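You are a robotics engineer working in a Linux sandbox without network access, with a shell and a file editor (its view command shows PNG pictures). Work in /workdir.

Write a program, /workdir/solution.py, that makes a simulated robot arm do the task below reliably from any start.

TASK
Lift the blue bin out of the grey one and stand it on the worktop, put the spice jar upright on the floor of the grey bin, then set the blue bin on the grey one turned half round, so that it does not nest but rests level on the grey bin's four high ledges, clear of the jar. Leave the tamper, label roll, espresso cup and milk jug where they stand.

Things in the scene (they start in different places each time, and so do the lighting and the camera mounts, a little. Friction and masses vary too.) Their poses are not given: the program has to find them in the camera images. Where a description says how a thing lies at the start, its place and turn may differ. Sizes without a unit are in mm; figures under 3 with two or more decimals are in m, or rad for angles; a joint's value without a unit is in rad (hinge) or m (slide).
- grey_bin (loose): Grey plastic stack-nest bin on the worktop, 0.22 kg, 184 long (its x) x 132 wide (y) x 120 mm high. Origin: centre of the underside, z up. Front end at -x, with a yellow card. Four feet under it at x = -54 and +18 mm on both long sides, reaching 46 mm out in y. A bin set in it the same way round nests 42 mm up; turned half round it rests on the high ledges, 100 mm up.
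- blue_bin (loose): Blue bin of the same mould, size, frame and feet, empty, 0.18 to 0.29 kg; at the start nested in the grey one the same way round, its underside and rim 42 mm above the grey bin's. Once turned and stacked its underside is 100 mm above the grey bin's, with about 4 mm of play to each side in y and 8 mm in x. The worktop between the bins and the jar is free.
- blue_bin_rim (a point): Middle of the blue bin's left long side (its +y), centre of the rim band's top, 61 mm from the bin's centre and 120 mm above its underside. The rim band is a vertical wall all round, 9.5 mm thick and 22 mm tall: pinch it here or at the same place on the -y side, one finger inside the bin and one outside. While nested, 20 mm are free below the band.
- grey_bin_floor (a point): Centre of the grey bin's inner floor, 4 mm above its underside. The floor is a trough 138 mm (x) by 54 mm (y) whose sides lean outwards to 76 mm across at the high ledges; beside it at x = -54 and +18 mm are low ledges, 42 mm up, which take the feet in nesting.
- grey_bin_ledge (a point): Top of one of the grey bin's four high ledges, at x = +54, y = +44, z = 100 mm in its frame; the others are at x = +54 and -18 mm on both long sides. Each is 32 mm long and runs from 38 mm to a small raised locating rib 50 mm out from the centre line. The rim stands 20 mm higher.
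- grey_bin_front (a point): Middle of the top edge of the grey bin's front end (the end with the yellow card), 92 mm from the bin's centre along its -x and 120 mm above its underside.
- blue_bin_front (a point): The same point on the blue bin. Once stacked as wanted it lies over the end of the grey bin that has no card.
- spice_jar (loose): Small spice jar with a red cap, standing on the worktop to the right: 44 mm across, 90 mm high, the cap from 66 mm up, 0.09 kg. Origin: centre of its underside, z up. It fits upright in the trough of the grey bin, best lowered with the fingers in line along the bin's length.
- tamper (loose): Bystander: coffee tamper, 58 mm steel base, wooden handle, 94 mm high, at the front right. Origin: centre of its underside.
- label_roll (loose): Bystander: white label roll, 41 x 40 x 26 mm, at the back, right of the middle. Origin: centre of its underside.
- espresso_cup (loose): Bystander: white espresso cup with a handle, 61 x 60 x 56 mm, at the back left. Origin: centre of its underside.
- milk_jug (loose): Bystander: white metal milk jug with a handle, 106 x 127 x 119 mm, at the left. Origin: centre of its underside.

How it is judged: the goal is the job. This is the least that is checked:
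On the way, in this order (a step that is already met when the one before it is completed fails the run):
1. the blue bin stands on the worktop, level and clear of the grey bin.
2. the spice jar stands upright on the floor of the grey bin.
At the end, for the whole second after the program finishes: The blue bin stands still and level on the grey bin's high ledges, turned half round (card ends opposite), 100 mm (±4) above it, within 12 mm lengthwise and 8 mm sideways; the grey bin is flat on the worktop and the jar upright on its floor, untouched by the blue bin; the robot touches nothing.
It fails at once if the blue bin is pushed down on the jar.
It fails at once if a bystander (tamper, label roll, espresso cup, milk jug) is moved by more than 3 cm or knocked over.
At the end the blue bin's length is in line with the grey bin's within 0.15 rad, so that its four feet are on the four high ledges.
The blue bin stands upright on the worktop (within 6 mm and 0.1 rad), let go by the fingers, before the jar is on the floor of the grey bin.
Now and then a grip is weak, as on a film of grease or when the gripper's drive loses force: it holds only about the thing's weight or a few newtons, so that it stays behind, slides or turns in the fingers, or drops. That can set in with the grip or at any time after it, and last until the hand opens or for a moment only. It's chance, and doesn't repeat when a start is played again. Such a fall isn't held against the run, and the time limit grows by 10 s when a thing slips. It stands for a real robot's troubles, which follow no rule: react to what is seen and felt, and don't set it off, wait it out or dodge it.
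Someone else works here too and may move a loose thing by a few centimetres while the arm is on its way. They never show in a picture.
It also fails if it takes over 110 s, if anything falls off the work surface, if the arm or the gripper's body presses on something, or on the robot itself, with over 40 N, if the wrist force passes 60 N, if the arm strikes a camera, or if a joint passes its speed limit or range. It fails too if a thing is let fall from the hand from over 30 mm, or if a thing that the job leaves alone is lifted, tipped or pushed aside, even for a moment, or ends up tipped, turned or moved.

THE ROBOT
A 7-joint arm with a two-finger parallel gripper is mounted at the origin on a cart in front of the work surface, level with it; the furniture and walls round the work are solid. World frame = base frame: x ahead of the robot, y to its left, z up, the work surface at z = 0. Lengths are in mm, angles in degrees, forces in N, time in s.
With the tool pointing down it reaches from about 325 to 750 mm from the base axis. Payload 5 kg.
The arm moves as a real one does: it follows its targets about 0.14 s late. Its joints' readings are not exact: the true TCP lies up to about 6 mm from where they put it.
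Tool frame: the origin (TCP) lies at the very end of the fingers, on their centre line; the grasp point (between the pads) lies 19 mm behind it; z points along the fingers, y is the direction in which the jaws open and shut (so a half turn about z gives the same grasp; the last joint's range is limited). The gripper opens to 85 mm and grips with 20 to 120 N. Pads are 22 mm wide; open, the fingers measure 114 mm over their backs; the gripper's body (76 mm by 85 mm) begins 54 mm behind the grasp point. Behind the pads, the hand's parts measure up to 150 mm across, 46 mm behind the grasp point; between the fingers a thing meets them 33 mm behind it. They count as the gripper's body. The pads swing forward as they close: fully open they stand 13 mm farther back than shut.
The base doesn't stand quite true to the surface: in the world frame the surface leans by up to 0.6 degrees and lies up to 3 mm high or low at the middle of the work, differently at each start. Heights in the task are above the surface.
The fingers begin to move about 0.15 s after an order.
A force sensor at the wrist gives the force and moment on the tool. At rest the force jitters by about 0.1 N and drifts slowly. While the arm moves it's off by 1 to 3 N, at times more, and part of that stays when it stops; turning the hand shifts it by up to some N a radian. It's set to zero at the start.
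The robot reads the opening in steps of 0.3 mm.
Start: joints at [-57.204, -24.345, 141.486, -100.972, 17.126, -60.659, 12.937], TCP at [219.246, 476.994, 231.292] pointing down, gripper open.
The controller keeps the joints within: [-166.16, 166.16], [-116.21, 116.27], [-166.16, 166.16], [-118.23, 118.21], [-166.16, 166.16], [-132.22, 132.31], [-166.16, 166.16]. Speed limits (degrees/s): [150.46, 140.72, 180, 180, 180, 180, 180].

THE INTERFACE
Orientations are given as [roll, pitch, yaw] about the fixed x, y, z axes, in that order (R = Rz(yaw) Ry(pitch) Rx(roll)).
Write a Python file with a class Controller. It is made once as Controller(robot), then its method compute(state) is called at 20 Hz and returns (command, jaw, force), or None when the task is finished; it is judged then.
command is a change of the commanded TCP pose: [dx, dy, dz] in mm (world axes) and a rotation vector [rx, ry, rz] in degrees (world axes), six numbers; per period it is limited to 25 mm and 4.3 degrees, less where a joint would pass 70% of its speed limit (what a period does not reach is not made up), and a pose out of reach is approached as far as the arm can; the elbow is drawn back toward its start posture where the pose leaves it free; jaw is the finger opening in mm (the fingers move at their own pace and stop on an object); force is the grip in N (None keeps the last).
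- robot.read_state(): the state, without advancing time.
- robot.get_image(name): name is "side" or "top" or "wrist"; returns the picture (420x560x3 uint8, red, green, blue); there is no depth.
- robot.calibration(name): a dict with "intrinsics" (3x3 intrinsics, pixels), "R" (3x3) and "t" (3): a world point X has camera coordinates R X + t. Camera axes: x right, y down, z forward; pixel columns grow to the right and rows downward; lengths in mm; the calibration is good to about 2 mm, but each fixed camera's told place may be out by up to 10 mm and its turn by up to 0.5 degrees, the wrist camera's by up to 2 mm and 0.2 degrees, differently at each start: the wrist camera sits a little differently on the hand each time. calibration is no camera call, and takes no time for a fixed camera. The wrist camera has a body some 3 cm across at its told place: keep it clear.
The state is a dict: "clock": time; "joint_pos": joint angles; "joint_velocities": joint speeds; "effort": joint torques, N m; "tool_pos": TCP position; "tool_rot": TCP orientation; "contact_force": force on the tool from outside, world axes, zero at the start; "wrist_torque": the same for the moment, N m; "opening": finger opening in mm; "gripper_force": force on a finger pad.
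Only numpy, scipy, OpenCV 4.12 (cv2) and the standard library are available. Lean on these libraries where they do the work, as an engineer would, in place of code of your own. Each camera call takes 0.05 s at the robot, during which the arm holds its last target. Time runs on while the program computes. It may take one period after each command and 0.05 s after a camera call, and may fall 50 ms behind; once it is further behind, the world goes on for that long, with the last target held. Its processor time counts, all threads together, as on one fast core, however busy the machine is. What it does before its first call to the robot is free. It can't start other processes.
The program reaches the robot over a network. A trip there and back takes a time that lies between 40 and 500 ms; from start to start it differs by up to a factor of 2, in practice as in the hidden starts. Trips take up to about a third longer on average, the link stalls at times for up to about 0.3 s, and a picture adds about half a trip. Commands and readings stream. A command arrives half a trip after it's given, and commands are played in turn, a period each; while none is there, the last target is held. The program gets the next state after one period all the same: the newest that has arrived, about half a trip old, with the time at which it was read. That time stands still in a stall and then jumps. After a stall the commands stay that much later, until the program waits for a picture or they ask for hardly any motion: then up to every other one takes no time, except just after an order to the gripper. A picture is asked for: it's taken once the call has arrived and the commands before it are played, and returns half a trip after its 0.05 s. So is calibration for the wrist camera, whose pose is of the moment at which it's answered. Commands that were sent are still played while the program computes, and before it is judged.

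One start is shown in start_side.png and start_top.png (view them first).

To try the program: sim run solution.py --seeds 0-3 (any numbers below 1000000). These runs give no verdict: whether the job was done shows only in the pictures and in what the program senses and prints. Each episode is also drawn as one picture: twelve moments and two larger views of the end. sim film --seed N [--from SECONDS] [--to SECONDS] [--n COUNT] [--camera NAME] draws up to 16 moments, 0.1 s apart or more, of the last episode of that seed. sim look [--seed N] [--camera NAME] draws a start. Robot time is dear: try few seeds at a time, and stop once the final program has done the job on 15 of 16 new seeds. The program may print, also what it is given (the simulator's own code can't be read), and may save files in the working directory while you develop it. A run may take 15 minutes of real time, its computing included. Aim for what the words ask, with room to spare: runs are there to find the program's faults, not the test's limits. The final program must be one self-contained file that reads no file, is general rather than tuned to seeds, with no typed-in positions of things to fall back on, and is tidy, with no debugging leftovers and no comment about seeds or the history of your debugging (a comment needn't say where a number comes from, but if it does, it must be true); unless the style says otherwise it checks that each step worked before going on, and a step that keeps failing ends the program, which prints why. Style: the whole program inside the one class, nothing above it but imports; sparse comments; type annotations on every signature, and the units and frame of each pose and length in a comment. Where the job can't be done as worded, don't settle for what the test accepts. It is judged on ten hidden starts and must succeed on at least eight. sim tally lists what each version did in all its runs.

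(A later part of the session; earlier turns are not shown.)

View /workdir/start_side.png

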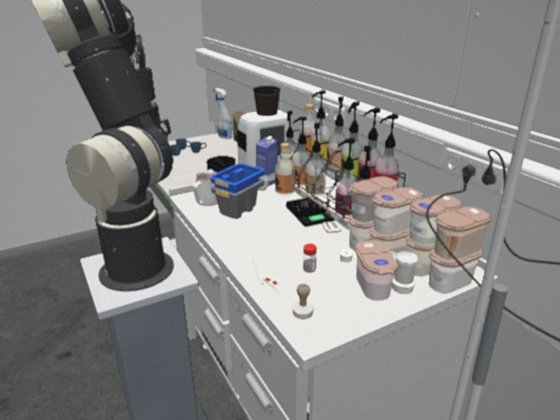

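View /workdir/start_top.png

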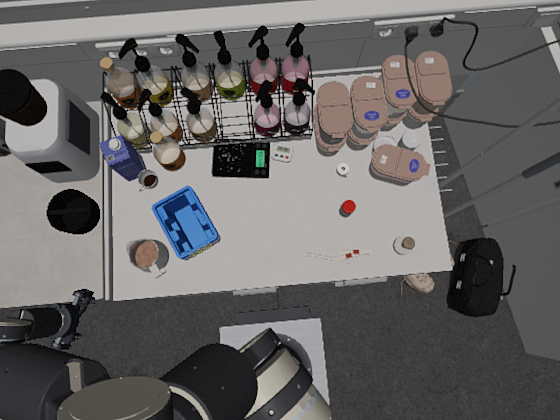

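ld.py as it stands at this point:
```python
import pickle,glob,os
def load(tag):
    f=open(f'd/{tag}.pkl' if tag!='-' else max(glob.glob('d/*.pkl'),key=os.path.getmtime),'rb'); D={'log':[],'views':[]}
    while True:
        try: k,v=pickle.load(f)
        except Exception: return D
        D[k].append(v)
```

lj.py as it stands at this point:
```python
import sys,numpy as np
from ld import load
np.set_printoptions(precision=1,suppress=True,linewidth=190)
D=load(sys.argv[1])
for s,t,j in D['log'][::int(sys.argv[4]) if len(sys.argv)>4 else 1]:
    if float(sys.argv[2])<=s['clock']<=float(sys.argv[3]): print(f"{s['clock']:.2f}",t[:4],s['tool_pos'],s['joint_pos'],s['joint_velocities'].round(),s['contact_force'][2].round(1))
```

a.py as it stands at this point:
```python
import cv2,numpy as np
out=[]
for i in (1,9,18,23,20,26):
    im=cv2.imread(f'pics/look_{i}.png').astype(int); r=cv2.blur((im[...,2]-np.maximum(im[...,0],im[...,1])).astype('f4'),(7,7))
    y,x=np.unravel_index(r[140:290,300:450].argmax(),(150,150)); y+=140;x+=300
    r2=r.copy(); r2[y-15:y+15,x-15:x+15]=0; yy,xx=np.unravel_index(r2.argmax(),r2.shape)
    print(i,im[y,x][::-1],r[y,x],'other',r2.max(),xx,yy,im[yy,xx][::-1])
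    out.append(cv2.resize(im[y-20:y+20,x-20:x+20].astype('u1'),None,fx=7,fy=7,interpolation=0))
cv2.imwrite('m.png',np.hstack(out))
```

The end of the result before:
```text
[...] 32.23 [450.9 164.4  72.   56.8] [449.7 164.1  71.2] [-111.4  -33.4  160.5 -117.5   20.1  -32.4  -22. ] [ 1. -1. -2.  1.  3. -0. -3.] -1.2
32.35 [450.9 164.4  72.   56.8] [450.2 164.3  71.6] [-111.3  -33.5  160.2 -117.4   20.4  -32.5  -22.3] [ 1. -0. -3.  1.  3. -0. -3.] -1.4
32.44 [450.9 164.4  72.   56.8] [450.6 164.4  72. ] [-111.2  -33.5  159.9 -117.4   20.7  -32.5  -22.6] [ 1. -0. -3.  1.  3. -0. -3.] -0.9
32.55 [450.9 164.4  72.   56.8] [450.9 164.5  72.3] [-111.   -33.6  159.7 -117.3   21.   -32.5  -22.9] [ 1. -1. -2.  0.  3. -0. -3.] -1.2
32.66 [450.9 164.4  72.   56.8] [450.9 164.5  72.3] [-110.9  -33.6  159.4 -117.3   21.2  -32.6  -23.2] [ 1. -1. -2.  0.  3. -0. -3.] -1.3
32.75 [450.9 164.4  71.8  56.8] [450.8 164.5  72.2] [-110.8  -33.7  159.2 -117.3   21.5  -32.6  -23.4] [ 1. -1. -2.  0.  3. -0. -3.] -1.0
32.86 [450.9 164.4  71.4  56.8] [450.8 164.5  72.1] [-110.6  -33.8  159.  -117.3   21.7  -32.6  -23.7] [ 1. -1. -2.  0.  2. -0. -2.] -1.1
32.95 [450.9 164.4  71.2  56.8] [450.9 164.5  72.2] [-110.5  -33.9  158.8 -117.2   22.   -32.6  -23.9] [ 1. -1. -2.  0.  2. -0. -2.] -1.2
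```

```bash
cd /workdir; cat > arm.py <<'E'
import numpy as np,cv2
L=np.array([[0,0,362.64],[0,-110.5,0],[0,0,421.18],[0,95.67,0],[0,0,340.23],[0,69.2,0],[0,0,372.9]])
SG=[1,-1,1,1,1,1,1]
Q0=np.radians([-57.204,-24.345,141.486,-100.972,17.126,-60.659,12.937])
HI=np.radians([166.16,116.2,166.16,118.1,166.16,132.2,166.16]); VL=np.radians([150.46,140.72,180,180,180,180,180])
def fk(q):
    R=np.diag([-1.,-1,1]);p=np.zeros(3);A=[];P=[]
    for i in range(7):
        c,s=np.cos(q[i]*SG[i]),np.sin(q[i]*SG[i])
        A.append(R[:,2 if i%2==0 else 1]*SG[i]);P.append(p)
        R=R@(np.array([[c,-s,0],[s,c,0],[0,0,1]]) if i%2==0 else np.array([[c,0,s],[0,1,0],[-s,0,c]])); p=p+R@L[i]
    A=np.array(A);return p,R,np.vstack([np.cross(A,p-np.array(P)).T/1000,A.T])
def step(q,cmd,k=0.02,it=3,lam=1e-4):
    p,R,J=fk(q); pt=p+cmd[:3]; Rt=cv2.Rodrigues(np.radians(cmd[3:]))[0]@R; qs=q.copy()
    for i in range(it):
        if i: p,R,J=fk(q)
        e=np.r_[(pt-p)/1000,cv2.Rodrigues(Rt@R.T)[0].ravel()]
        free=np.ones(7)
        for _ in range(3):
            Jf=J*free; Ji=Jf.T@np.linalg.inv(Jf@Jf.T+lam*np.eye(6))
            dq=Ji@e
            if i==0: dq=dq+(np.diag(free)-Ji@Jf)@(k*(Q0-q))
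            bad=(np.abs(q)>=HI-1e-6)&(dq*q>0)&(free>0)
            if not bad.any(): break
            free[bad]=0
        q=np.clip(q+dq,-HI,HI)
    d=q-qs; return qs+d/max(1,np.max(np.abs(d)/(0.7*VL*.05)))
if __name__=='__main__':
    from ld import load
    import pickle
    np.set_printoptions(precision=1,suppress=True,linewidth=190)
    print(fk(Q0)[0])
    log,_=pickle.load(open('d/probe.pkl','rb'))
    for k in (0,.003,.006,.01,.02,.04):
        q=Q0.copy();E=[]
        for i,(s,c) in enumerate(log):
            q=step(q,c,k)
            if i+6<len(log): E.append(np.degrees(q)-log[i+6][0]['joint_pos'])
        print(k,np.sqrt(np.mean(np.square(E),0)),E[-1])
E
python3 arm.py; python3 lj.py - 0 43 20
```

```text
[219.2 477.  231.3]
0 [30.8 11.8 38.   2.8  9.5  4.5 13.8] [ 45.  -10.8 -66.9  -0.7  10.    2.4 -25. ]
0.003 [22.3 17.1 15.6  3.9 13.2  8.  11.1] [ 37.2  27.6 -21.5  -6.5 -18.7 -14.3  19.1]
0.006 [21.1 15.8 15.   3.7 12.3  7.1 10. ] [ 35.6  25.2 -21.7  -6.4 -17.3 -12.6  17.2]
0.01 [20.2 14.6 14.8  3.6 11.5  6.3  9.1] [ 33.9  22.9 -21.9  -6.2 -15.9 -10.9  15.4]
0.02 [19.2 11.9 15.7  3.2  9.7  4.6  6.9] [ 30.7  18.6 -21.8  -5.7 -13.1  -8.1  11.9]
0.04 [21.3 12.4 27.2  2.9 10.9  3.4 14. ] [ 29.   16.7 -21.4  -5.4 -11.7  -6.9  10.3]
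0.00 [219.2 476.7 232.4  65.3] [219.2 476.7 231. ] [ -57.2  -24.4  141.5 -101.    17.1  -60.7   12.9] [-0. -0. -0.  0.  0.  0.  0.] 0.0
1.42 [368.2 316.7 250.9   8.4] [296.2 394.7 252.4] [ -57.4  -19.6  128.5 -106.4   17.5  -62.    28.7] [-11.  -1. -24.  -9.   7.   1.  29.] -2.0
2.42 [480.  196.7 251.5 -34.3] [474.4 201.  252.1] [ -90.2  -30.4  122.2 -100.2   27.8  -65.2   55.3] [-23.  -6.   6.   9.   2.  -3.  18.] -0.1
3.75 [496.6 206.  180.4 -33.2] [494.9 200.1 188.1] [ -99.8  -34.9  134.8 -100.6   28.5  -57.1   57.7] [-14. -14.  17.  -0.   4.  13.  -2.] -1.1
5.09 [496.6 206.2 148.4 -33.2] [497.5 202.9 156.3] [-103.1  -36.2  140.9 -102.    27.8  -52.1   59. ] [-4. -5.  7. -3.  1.  8. -0.] -1.1
6.09 [496.6 206.2 148.4 -33.2] [497.4 203.6 147.6] [-104.4  -36.   143.5 -102.5   26.7  -50.6   60.3] [-1.  1.  2. -0. -1.  0.  1.] -0.1
7.09 [496.6 206.2 148.4 -33.2] [496.6 206.1 148.4] [-104.8  -35.2  144.9 -102.6   25.5  -50.3   61.4] [-1.  0.  1. -0. -1.  0.  1.] -0.2
8.44 [496.6 206.2 151.5 -33.2] [496.6 206.2 148.4] [-105.4  -34.7  146.  -102.7   24.5  -50.1   62.5] [-0.  0.  0. -0. -0. -0.  0.] -0.1
9.43 [496.1 200.6 242.4 -33.1] [496.8 207.4 227.4] [-101.4  -27.4  140.9  -98.4   19.6  -60.9   66.1] [  5.  10.  -7.   8.  -7. -16.   5.] -0.6
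10.43 [477.9  -1.5 202.7 -30. ] [483.7  65.  243.2] [-106.4  -15.7  137.1 -108.8   12.5  -60.1   56.5] [-16.  14.  -5. -14. -10.   3. -23.] -2.0
11.80 [477.9  -1.5 127.1 -30. ] [477.7  -1.1 136.3] [-122.2  -27.4  146.9 -116.4   21.9  -42.4   41.1] [ 0. -1.  0. -0.  0. -0. -0.] -2.5
12.80 [477.9  -1.5 110.4 -30. ] [478.1  -0.9 111.1] [-124.5  -30.7  149.4 -116.9   24.8  -38.6   38.7] [ 0. -0. -1. -0.  0.  0. -0.] -2.4
13.80 [477.9  -1.5 107.7 -30. ] [477.8  -1.4 109. ] [-124.3  -31.2  149.2 -116.9   25.2  -38.5   38.3] [-0. -0.  0. -0.  1.  0. -1.] -2.4
14.81 [477.9  -1.5 104.7 -30. ] [478.   -1.4 105.9] [-124.6  -31.7  149.3 -116.9   25.8  -38.1   37.8] [-0. -0.  0. -0.  0.  0. -0.] -2.3
15.80 [477.9  -1.5 108.7 -30. ] [478.1  -1.3 104.3] [-124.7  -31.9  149.4 -116.8   26.1  -37.9   37.5] [ 0. -0. -0. -0.  0.  0. -0.] -0.1
16.80 [457.4  -6.9 209.4 -30. ] [460.1  -1.4 208.8] [-107.2  -16.3  129.7 -117.6   16.6  -52.3   43.2] [ 16.   9. -16.  -0.  -6.  -8.   3.] 0.6
18.12 [ 534.5 -200.2  180.6  -42.1] [ 497.1 -106.6  195.2] [-132.1  -26.7  138.9 -107.    21.4  -54.2   33.3] [-55. -26.  17.  31.  10.  -7. -20.] -0.8
19.52 [ 542.9 -214.7  134.   -43. ] [ 542.  -215.2  178.5] [-153.8  -38.   145.6  -90.7   24.5  -58.8   27.5] [-1. -1.  1. -0. -0.  3.  0.] 0.4
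20.83 [ 542.6 -216.8   92.3  -43.3] [ 541.6 -218.1  106.7] [-156.4  -44.2  149.8  -93.4   27.   -50.1   26.1] [-0. -0.  0. -0.  0.  1. -0.] 0.5
21.82 [ 542.1 -214.8   54.4  -43.2] [ 540.3 -215.5   52.2] [-158.2  -49.   153.4  -94.5   29.   -43.9   24.9] [-0. -0.  0. -0.  0.  1. -0.] -0.2
22.82 [ 541.9 -214.8   54.2  -43.2] [ 540.8 -215.2   52.3] [-158.2  -49.   153.4  -94.5   29.   -43.8   24.9] [-0. -0. -0.  0. -0.  0. -0.] -0.3
23.81 [ 542.1 -214.8   54.4  -43.2] [ 542.  -214.7   54.4] [-158.2  -48.7  153.4  -94.5   29.1  -43.8   24.8] [-0. -0.  0. -0.  0. -0.  0.] -0.3
24.82 [ 542.1 -214.8  163.9  -43.2] [ 538.2 -216.4   65.6] [-157.8  -47.7  152.5  -94.5   28.5  -45.5   25.2] [  6.  13. -10.   2.  -6. -17.   4.] -4.2
25.84 [469.2 -13.9 204.9  17.6] [ 502.1 -104.3  206.5] [-137.8  -22.2  149.5 -105.6   13.6  -55.6   15.8] [ 32.  27.  13. -30. -19.  10. -22.] -0.2
26.83 [422.1 116.  204.9  56.8] [430.4 115.  209.1] [-115.    -8.4  166.  -118.     2.8  -53.7   -5.7] [ 12.   0.   0.   0.   0.  -1. -12.] -1.9
28.26 [450.9 164.4 204.3  56.8] [447.1 161.2 199.6] [-113.4  -15.4  165.9 -111.7    4.4  -54.4   -6.7] [-0.  1. -0.  2.  1. -0.  0.] -2.0
29.76 [450.9 164.4 125.2  56.8] [449.3 163.7 156.5] [-113.9  -20.1  165.9 -114.8    6.7  -46.2   -8.8] [ -1. -10.  -0.  -5.   5.  15.  -5.] -0.3
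30.74 [450.9 164.4  72.   56.8] [449.9 165.1  83. ] [-114.4  -30.1  165.5 -117.7   13.4  -33.6  -15.1] [  2. -14.  -5.  -1.  12.  10. -11.] -0.9
31.76 [449.8 164.   71.2  56.9] [449.4 164.   71. ] [-112.1  -33.   161.8 -117.6   18.6  -32.3  -20.5] [ 2. -1. -3.  0.  3. -0. -4.] -0.9
32.75 [450.9 164.4  71.8  56.8] [450.8 164.5  72.2] [-110.8  -33.7  159.2 -117.3   21.5  -32.6  -23.4] [ 1. -1. -2.  0.  3. -0. -3.] -1.0
33.75 [450.9 164.4  70.5  56.8] [451.  164.7  71.4] [-109.8  -34.5  157.5 -117.1   23.6  -32.7  -25.7] [ 1. -1. -1.  0.  2. -0. -2.] -1.2
34.76 [450.9 164.4  68.9  56.8] [451.  164.4  69.8] [-109.2  -35.2  156.4 -117.    25.3  -32.7  -27.3] [ 1. -0. -1.  0.  1.  0. -1.] -0.7
35.76 [450.9 164.4  66.9  56.8] [450.8 164.2  67.9] [-108.9  -35.8  155.7 -116.9   26.5  -32.7  -28.6] [ 1. -0. -1.  0.  1.  0. -1.] -1.2
36.76 [450.9 164.4  65.9  56.8] [450.7 164.7  66.9] [-108.7  -36.2  155.2 -116.8   27.4  -32.6  -29.5] [-0. -1. -0.  0.  1.  1. -1.] -1.0
37.76 [450.9 164.4  64.7  56.8] [451.  164.6  65.7] [-108.5  -36.5  154.9 -116.7   28.   -32.6  -30.1] [ 0. -0.  0. -0.  1.  0. -0.] -0.9
38.76 [450.9 164.4  63.   56.8] [450.9 164.4  64. ] [-108.5  -36.9  154.7 -116.7   28.6  -32.4  -30.7] [ 0.  0. -1.  0.  0.  0. -0.] -0.9
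39.75 [450.9 164.4  61.3  56.8] [450.8 164.5  62.3] [-108.5  -37.2  154.7 -116.6   29.   -32.3  -31.1] [-0. -0.  0.  0.  0.  0. -0.] -1.1
40.75 [450.9 164.4  59.6  56.8] [450.9 164.4  60.5] [-108.6  -37.5  154.7 -116.6   29.3  -32.1  -31.4] [ 0. -0.  0.  0.  0.  0. -0.] 0.4
41.76 [450.9 164.4 111.5  56.8] [450.9 164.3  60.3] [-108.5  -37.6  154.6 -116.6   29.5  -32.1  -31.6] [ 1.  1. -1. -0.  0. -2. -0.] -0.3
42.74 [420.8 118.4 206.5  56.8] [423.3 121.9 202.3] [ -85.   -30.   113.2 -117.9   33.5  -54.5  -46.8] [ 1. -5. -8. -0.  5. -5. -9.] 0.2
```

```bash
cd /workdir; cat > a.py <<'E'
import numpy as np,pickle
from arm import *
from ld import load
np.set_printoptions(precision=3,suppress=True,linewidth=190)
S=[l[0] for l in pickle.load(open('d/probe.pkl','rb'))[0]]; S2=[l[0] for l in load('1798555_5')['log']]
X=[];Y=[];W=[]
for s in S[::5]+S2[:1000:8]:
    q=np.radians(s['joint_pos']);v=np.radians(s['joint_velocities'])
    if (np.abs(q)>HI-.01).any(): continue
    J=fk(q)[2]; n=np.linalg.svd(J)[2][-1]; n*=np.sign(n[2])
    X.append(n*(Q0-q));Y.append(n@v);W.append(n*v)
    if len(X)%2==0: print(f"{s['clock']:.1f}",n,'n.v',round(np.degrees(n@v),1),'n.dq',round(np.degrees(n@(Q0-q)),1),'v',round(np.linalg.norm((J@v)[:3])*1000), round(np.degrees(np.linalg.norm((J@v)[3:]))))
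X=np.array(X);Y=np.array(Y);k=np.linalg.lstsq(X,Y)[0];print(k,Y.std(),(Y-X@k).std())
E
python3 a.py
```

```text
1.3 [-0.336  0.244  0.66  -0.012 -0.416  0.029  0.467] n.v -0.0 n.dq 0.0 v 1 0
1.8 [-0.373  0.228  0.719  0.002 -0.345  0.003  0.416] n.v -0.1 n.dq 0.3 v 219 3
2.3 [-0.383  0.22   0.737  0.007 -0.321 -0.005  0.397] n.v 0.1 n.dq 0.5 v 3 0
2.8 [-0.389  0.215  0.74   0.008 -0.316 -0.006  0.394] n.v 1.0 n.dq 0.3 v 32 2
3.3 [-0.517  0.109  0.777  0.034 -0.163 -0.026  0.296] n.v -0.1 n.dq 4.0 v 171 1
3.8 [-0.639 -0.422  0.423  0.113  0.32   0.182 -0.294] n.v 14.4 n.dq 31.2 v 252 4
4.3 [-0.611 -0.464  0.331  0.108  0.313  0.255 -0.355] n.v 21.3 n.dq 25.2 v 214 1
4.8 [-0.611 -0.465  0.331  0.107  0.314  0.256 -0.355] n.v 21.7 n.dq 14.6 v 101 0
5.3 [-0.655 -0.405  0.444  0.123  0.278  0.193 -0.284] n.v 12.2 n.dq -0.5 v 1 0
6.9 [-0.672 -0.369  0.496  0.132  0.251  0.161 -0.244] n.v 3.1 n.dq -8.1 v 9 10
7.4 [-0.687 -0.324  0.554  0.142  0.211  0.125 -0.192] n.v 1.6 n.dq -13.8 v 1 55
7.9 [-0.692 -0.3    0.581  0.147  0.187  0.106 -0.164] n.v -0.4 n.dq -16.6 v 0 8
9.6 [-0.692 -0.301  0.579  0.147  0.188  0.107 -0.165] n.v 0.0 n.dq -16.4 v 0 0
10.0 [-0.689 -0.285  0.601  0.146  0.179  0.093 -0.143] n.v 0.4 n.dq -18.0 v 95 40
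10.6 [-0.651 -0.114  0.736  0.119  0.025 -0.001  0.077] n.v 0.0 n.dq -34.9 v 105 44
11.1 [-0.623 -0.052  0.757  0.102 -0.043 -0.018  0.154] n.v -0.3 n.dq -39.9 v 6 2
12.7 [-0.62  -0.046  0.758  0.101 -0.049 -0.02   0.161] n.v 0.1 n.dq -40.3 v 18 8
13.2 [-0.675 -0.223  0.672  0.123  0.149  0.052 -0.058] n.v 2.4 n.dq -22.6 v 231 50
13.7 [-0.682 -0.306  0.585  0.126  0.221  0.101 -0.156] n.v 8.7 n.dq -15.1 v 103 21
14.2 [-0.687 -0.271  0.62   0.131  0.185  0.079 -0.115] n.v 6.5 n.dq -24.7 v 4 1
15.8 [-0.687 -0.255  0.635  0.133  0.168  0.069 -0.097] n.v 5.2 n.dq -29.6 v 33 21
16.3 [-0.68  -0.226  0.665  0.126  0.148  0.053 -0.061] n.v 3.7 n.dq -35.0 v 77 50
16.8 [-0.649 -0.111  0.74   0.102  0.042  0.006  0.076] n.v 0.9 n.dq -43.4 v 94 57
17.3 [-0.581  0.022  0.766  0.074 -0.115 -0.028  0.237] n.v -0.1 n.dq -42.6 v 60 33
17.8 [-0.565  0.043  0.763  0.07  -0.147 -0.031  0.265] n.v -0.2 n.dq -41.3 v 3 1
19.5 [-0.565  0.043  0.763  0.07  -0.148 -0.031  0.265] n.v -0.1 n.dq -41.3 v 4 2
20.0 [-0.625 -0.055  0.756  0.104 -0.039 -0.018  0.149] n.v -0.4 n.dq -46.3 v 111 46
20.5 [-0.671 -0.168  0.705  0.138  0.069  0.017  0.011] n.v 0.1 n.dq -50.3 v 135 56
21.0 [-0.684 -0.201  0.677  0.149  0.092  0.033 -0.031] n.v -2.1 n.dq -51.3 v 84 34
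21.5 [-0.685 -0.204  0.675  0.15   0.094  0.034 -0.034] n.v -1.3 n.dq -50.7 v 6 1
0.8 [-0.337  0.244  0.662 -0.012 -0.413  0.028  0.465] n.v 0.5 n.dq -0.1 v 46 6
1.6 [-0.128  0.398  0.519 -0.087 -0.481  0.066  0.559] n.v 1.1 n.dq -4.5 v 272 71
2.4 [-0.075  0.412  0.502 -0.092 -0.509  0.147  0.532] n.v 8.9 n.dq -6.6 v 136 33
3.5 [-0.164  0.356  0.552 -0.071 -0.5    0.129  0.52 ] n.v 8.3 n.dq -16.2 v 191 1
4.7 [-0.216  0.304  0.56  -0.054 -0.513  0.121  0.517] n.v 5.2 n.dq -23.4 v 21 1
5.5 [-0.235  0.275  0.551 -0.048 -0.525  0.117  0.524] n.v 3.5 n.dq -28.1 v 6 1
6.3 [-0.248  0.265  0.557 -0.044 -0.522  0.105  0.522] n.v 2.5 n.dq -31.1 v 1 0
7.1 [-0.258  0.257  0.564 -0.04  -0.518  0.097  0.519] n.v 2.0 n.dq -33.3 v 2 0
7.9 [-0.266  0.251  0.567 -0.037 -0.516  0.091  0.518] n.v 1.6 n.dq -35.0 v 0 0
9.0 [-0.28   0.254  0.593 -0.031 -0.494  0.075  0.505] n.v 1.1 n.dq -36.2 v 136 1
9.8 [-0.314  0.259  0.656 -0.018 -0.428  0.038  0.467] n.v 0.5 n.dq -36.8 v 111 4
10.6 [-0.403  0.217  0.701 -0.007 -0.324 -0.008  0.442] n.v 0.2 n.dq -39.4 v 196 4
11.8 [-0.286  0.234  0.551 -0.042 -0.494  0.062  0.557] n.v -0.3 n.dq -36.0 v 6 1
12.6 [-0.262  0.225  0.513 -0.05  -0.526  0.082  0.576] n.v -0.2 n.dq -33.8 v 14 2
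13.4 [-0.26   0.227  0.512 -0.05  -0.526  0.085  0.577] n.v -0.8 n.dq -33.1 v 4 0
14.2 [-0.256  0.227  0.507 -0.052 -0.53   0.088  0.579] n.v -0.5 n.dq -32.5 v 2 0
15.0 [-0.253  0.226  0.503 -0.053 -0.533  0.091  0.58 ] n.v -0.5 n.dq -32.0 v 4 0
15.8 [-0.252  0.226  0.502 -0.053 -0.534  0.092  0.581] n.v -0.4 n.dq -31.7 v 2 0
16.6 [-0.253  0.298  0.563 -0.059 -0.459  0.048  0.56 ] n.v -13.0 n.dq -28.9 v 205 7
18.1 [-0.27   0.283  0.593 -0.042 -0.467  0.067  0.52 ] n.v 0.8 n.dq -27.3 v 276 17
19.3 [-0.267  0.249  0.61  -0.025 -0.515  0.087  0.47 ] n.v 0.0 n.dq -27.8 v 9 1
20.1 [-0.248  0.234  0.552 -0.035 -0.564  0.106  0.498] n.v 0.2 n.dq -26.3 v 20 1
21.2 [-0.244  0.225  0.537 -0.038 -0.576  0.112  0.505] n.v 0.2 n.dq -26.3 v 90 2
22.0 [-0.234  0.213  0.507 -0.044 -0.598  0.121  0.518] n.v 0.0 n.dq -25.2 v 4 0
22.8 [-0.234  0.213  0.507 -0.044 -0.598  0.121  0.518] n.v -0.0 n.dq -25.2 v 1 0
23.6 [-0.235  0.213  0.508 -0.043 -0.597  0.121  0.518] n.v 0.1 n.dq -25.3 v 1 0
24.4 [-0.234  0.213  0.508 -0.043 -0.598  0.121  0.518] n.v 0.0 n.dq -25.3 v 2 0
25.2 [-0.269  0.245  0.602 -0.026 -0.521  0.086  0.475] n.v 0.5 n.dq -28.9 v 236 10
26.0 [-0.485  0.113  0.715  0.049 -0.302 -0.03   0.382] n.v -0.7 n.dq -46.0 v 254 71
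32.5 [-0.281  0.166  0.482 -0.042 -0.56   0.056  0.585] n.v -4.6 n.dq -1.5 v 1 0
33.4 [-0.268  0.176  0.476 -0.047 -0.562  0.069  0.589] n.v -3.6 n.dq 2.4 v 6 0
34.1 [-0.258  0.182  0.47  -0.051 -0.565  0.079  0.593] n.v -2.8 n.dq 5.5 v 4 0
35.0 [-0.25   0.187  0.466 -0.053 -0.566  0.088  0.594] n.v -2.2 n.dq 7.8 v 5 0
35.8 [-0.244  0.191  0.462 -0.056 -0.568  0.094  0.596] n.v -1.7 n.dq 9.6 v 3 0
36.6 [-0.24   0.193  0.46  -0.057 -0.569  0.099  0.597] n.v -1.2 n.dq 10.9 v 3 0
37.4 [-0.236  0.195  0.457 -0.058 -0.571  0.103  0.598] n.v -0.9 n.dq 11.9 v 5 0
38.2 [-0.233  0.196  0.455 -0.059 -0.572  0.106  0.599] n.v -0.8 n.dq 12.8 v 3 0
38.9 [-0.231  0.197  0.454 -0.06  -0.572  0.109  0.599] n.v -0.6 n.dq 13.4 v 2 0
39.8 [-0.228  0.197  0.451 -0.061 -0.574  0.111  0.6  ] n.v -0.3 n.dq 14.0 v 1 0
40.6 [-0.227  0.197  0.449 -0.061 -0.575  0.113  0.601] n.v -0.2 n.dq 14.4 v 4 0
41.4 [-0.226  0.197  0.448 -0.061 -0.576  0.114  0.601] n.v -0.2 n.dq 14.7 v 1 0
42.1 [-0.252  0.235  0.509 -0.053 -0.527  0.091  0.577] n.v -1.3 n.dq 12.6 v 251 3
44.1 [ 0.319  0.498  0.023 -0.118 -0.546  0.097  0.572] n.v -11.8 n.dq 53.0 v 131 44
48.8 [ 0.055  0.455  0.325 -0.119 -0.533  0.151  0.603] n.v -0.3 n.dq 121.4 v 2 1
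[ 0.028  0.853  0.293  1.065 -0.139 -0.066 -0.037] 0.08907522054671325 0.05571512986936286
```

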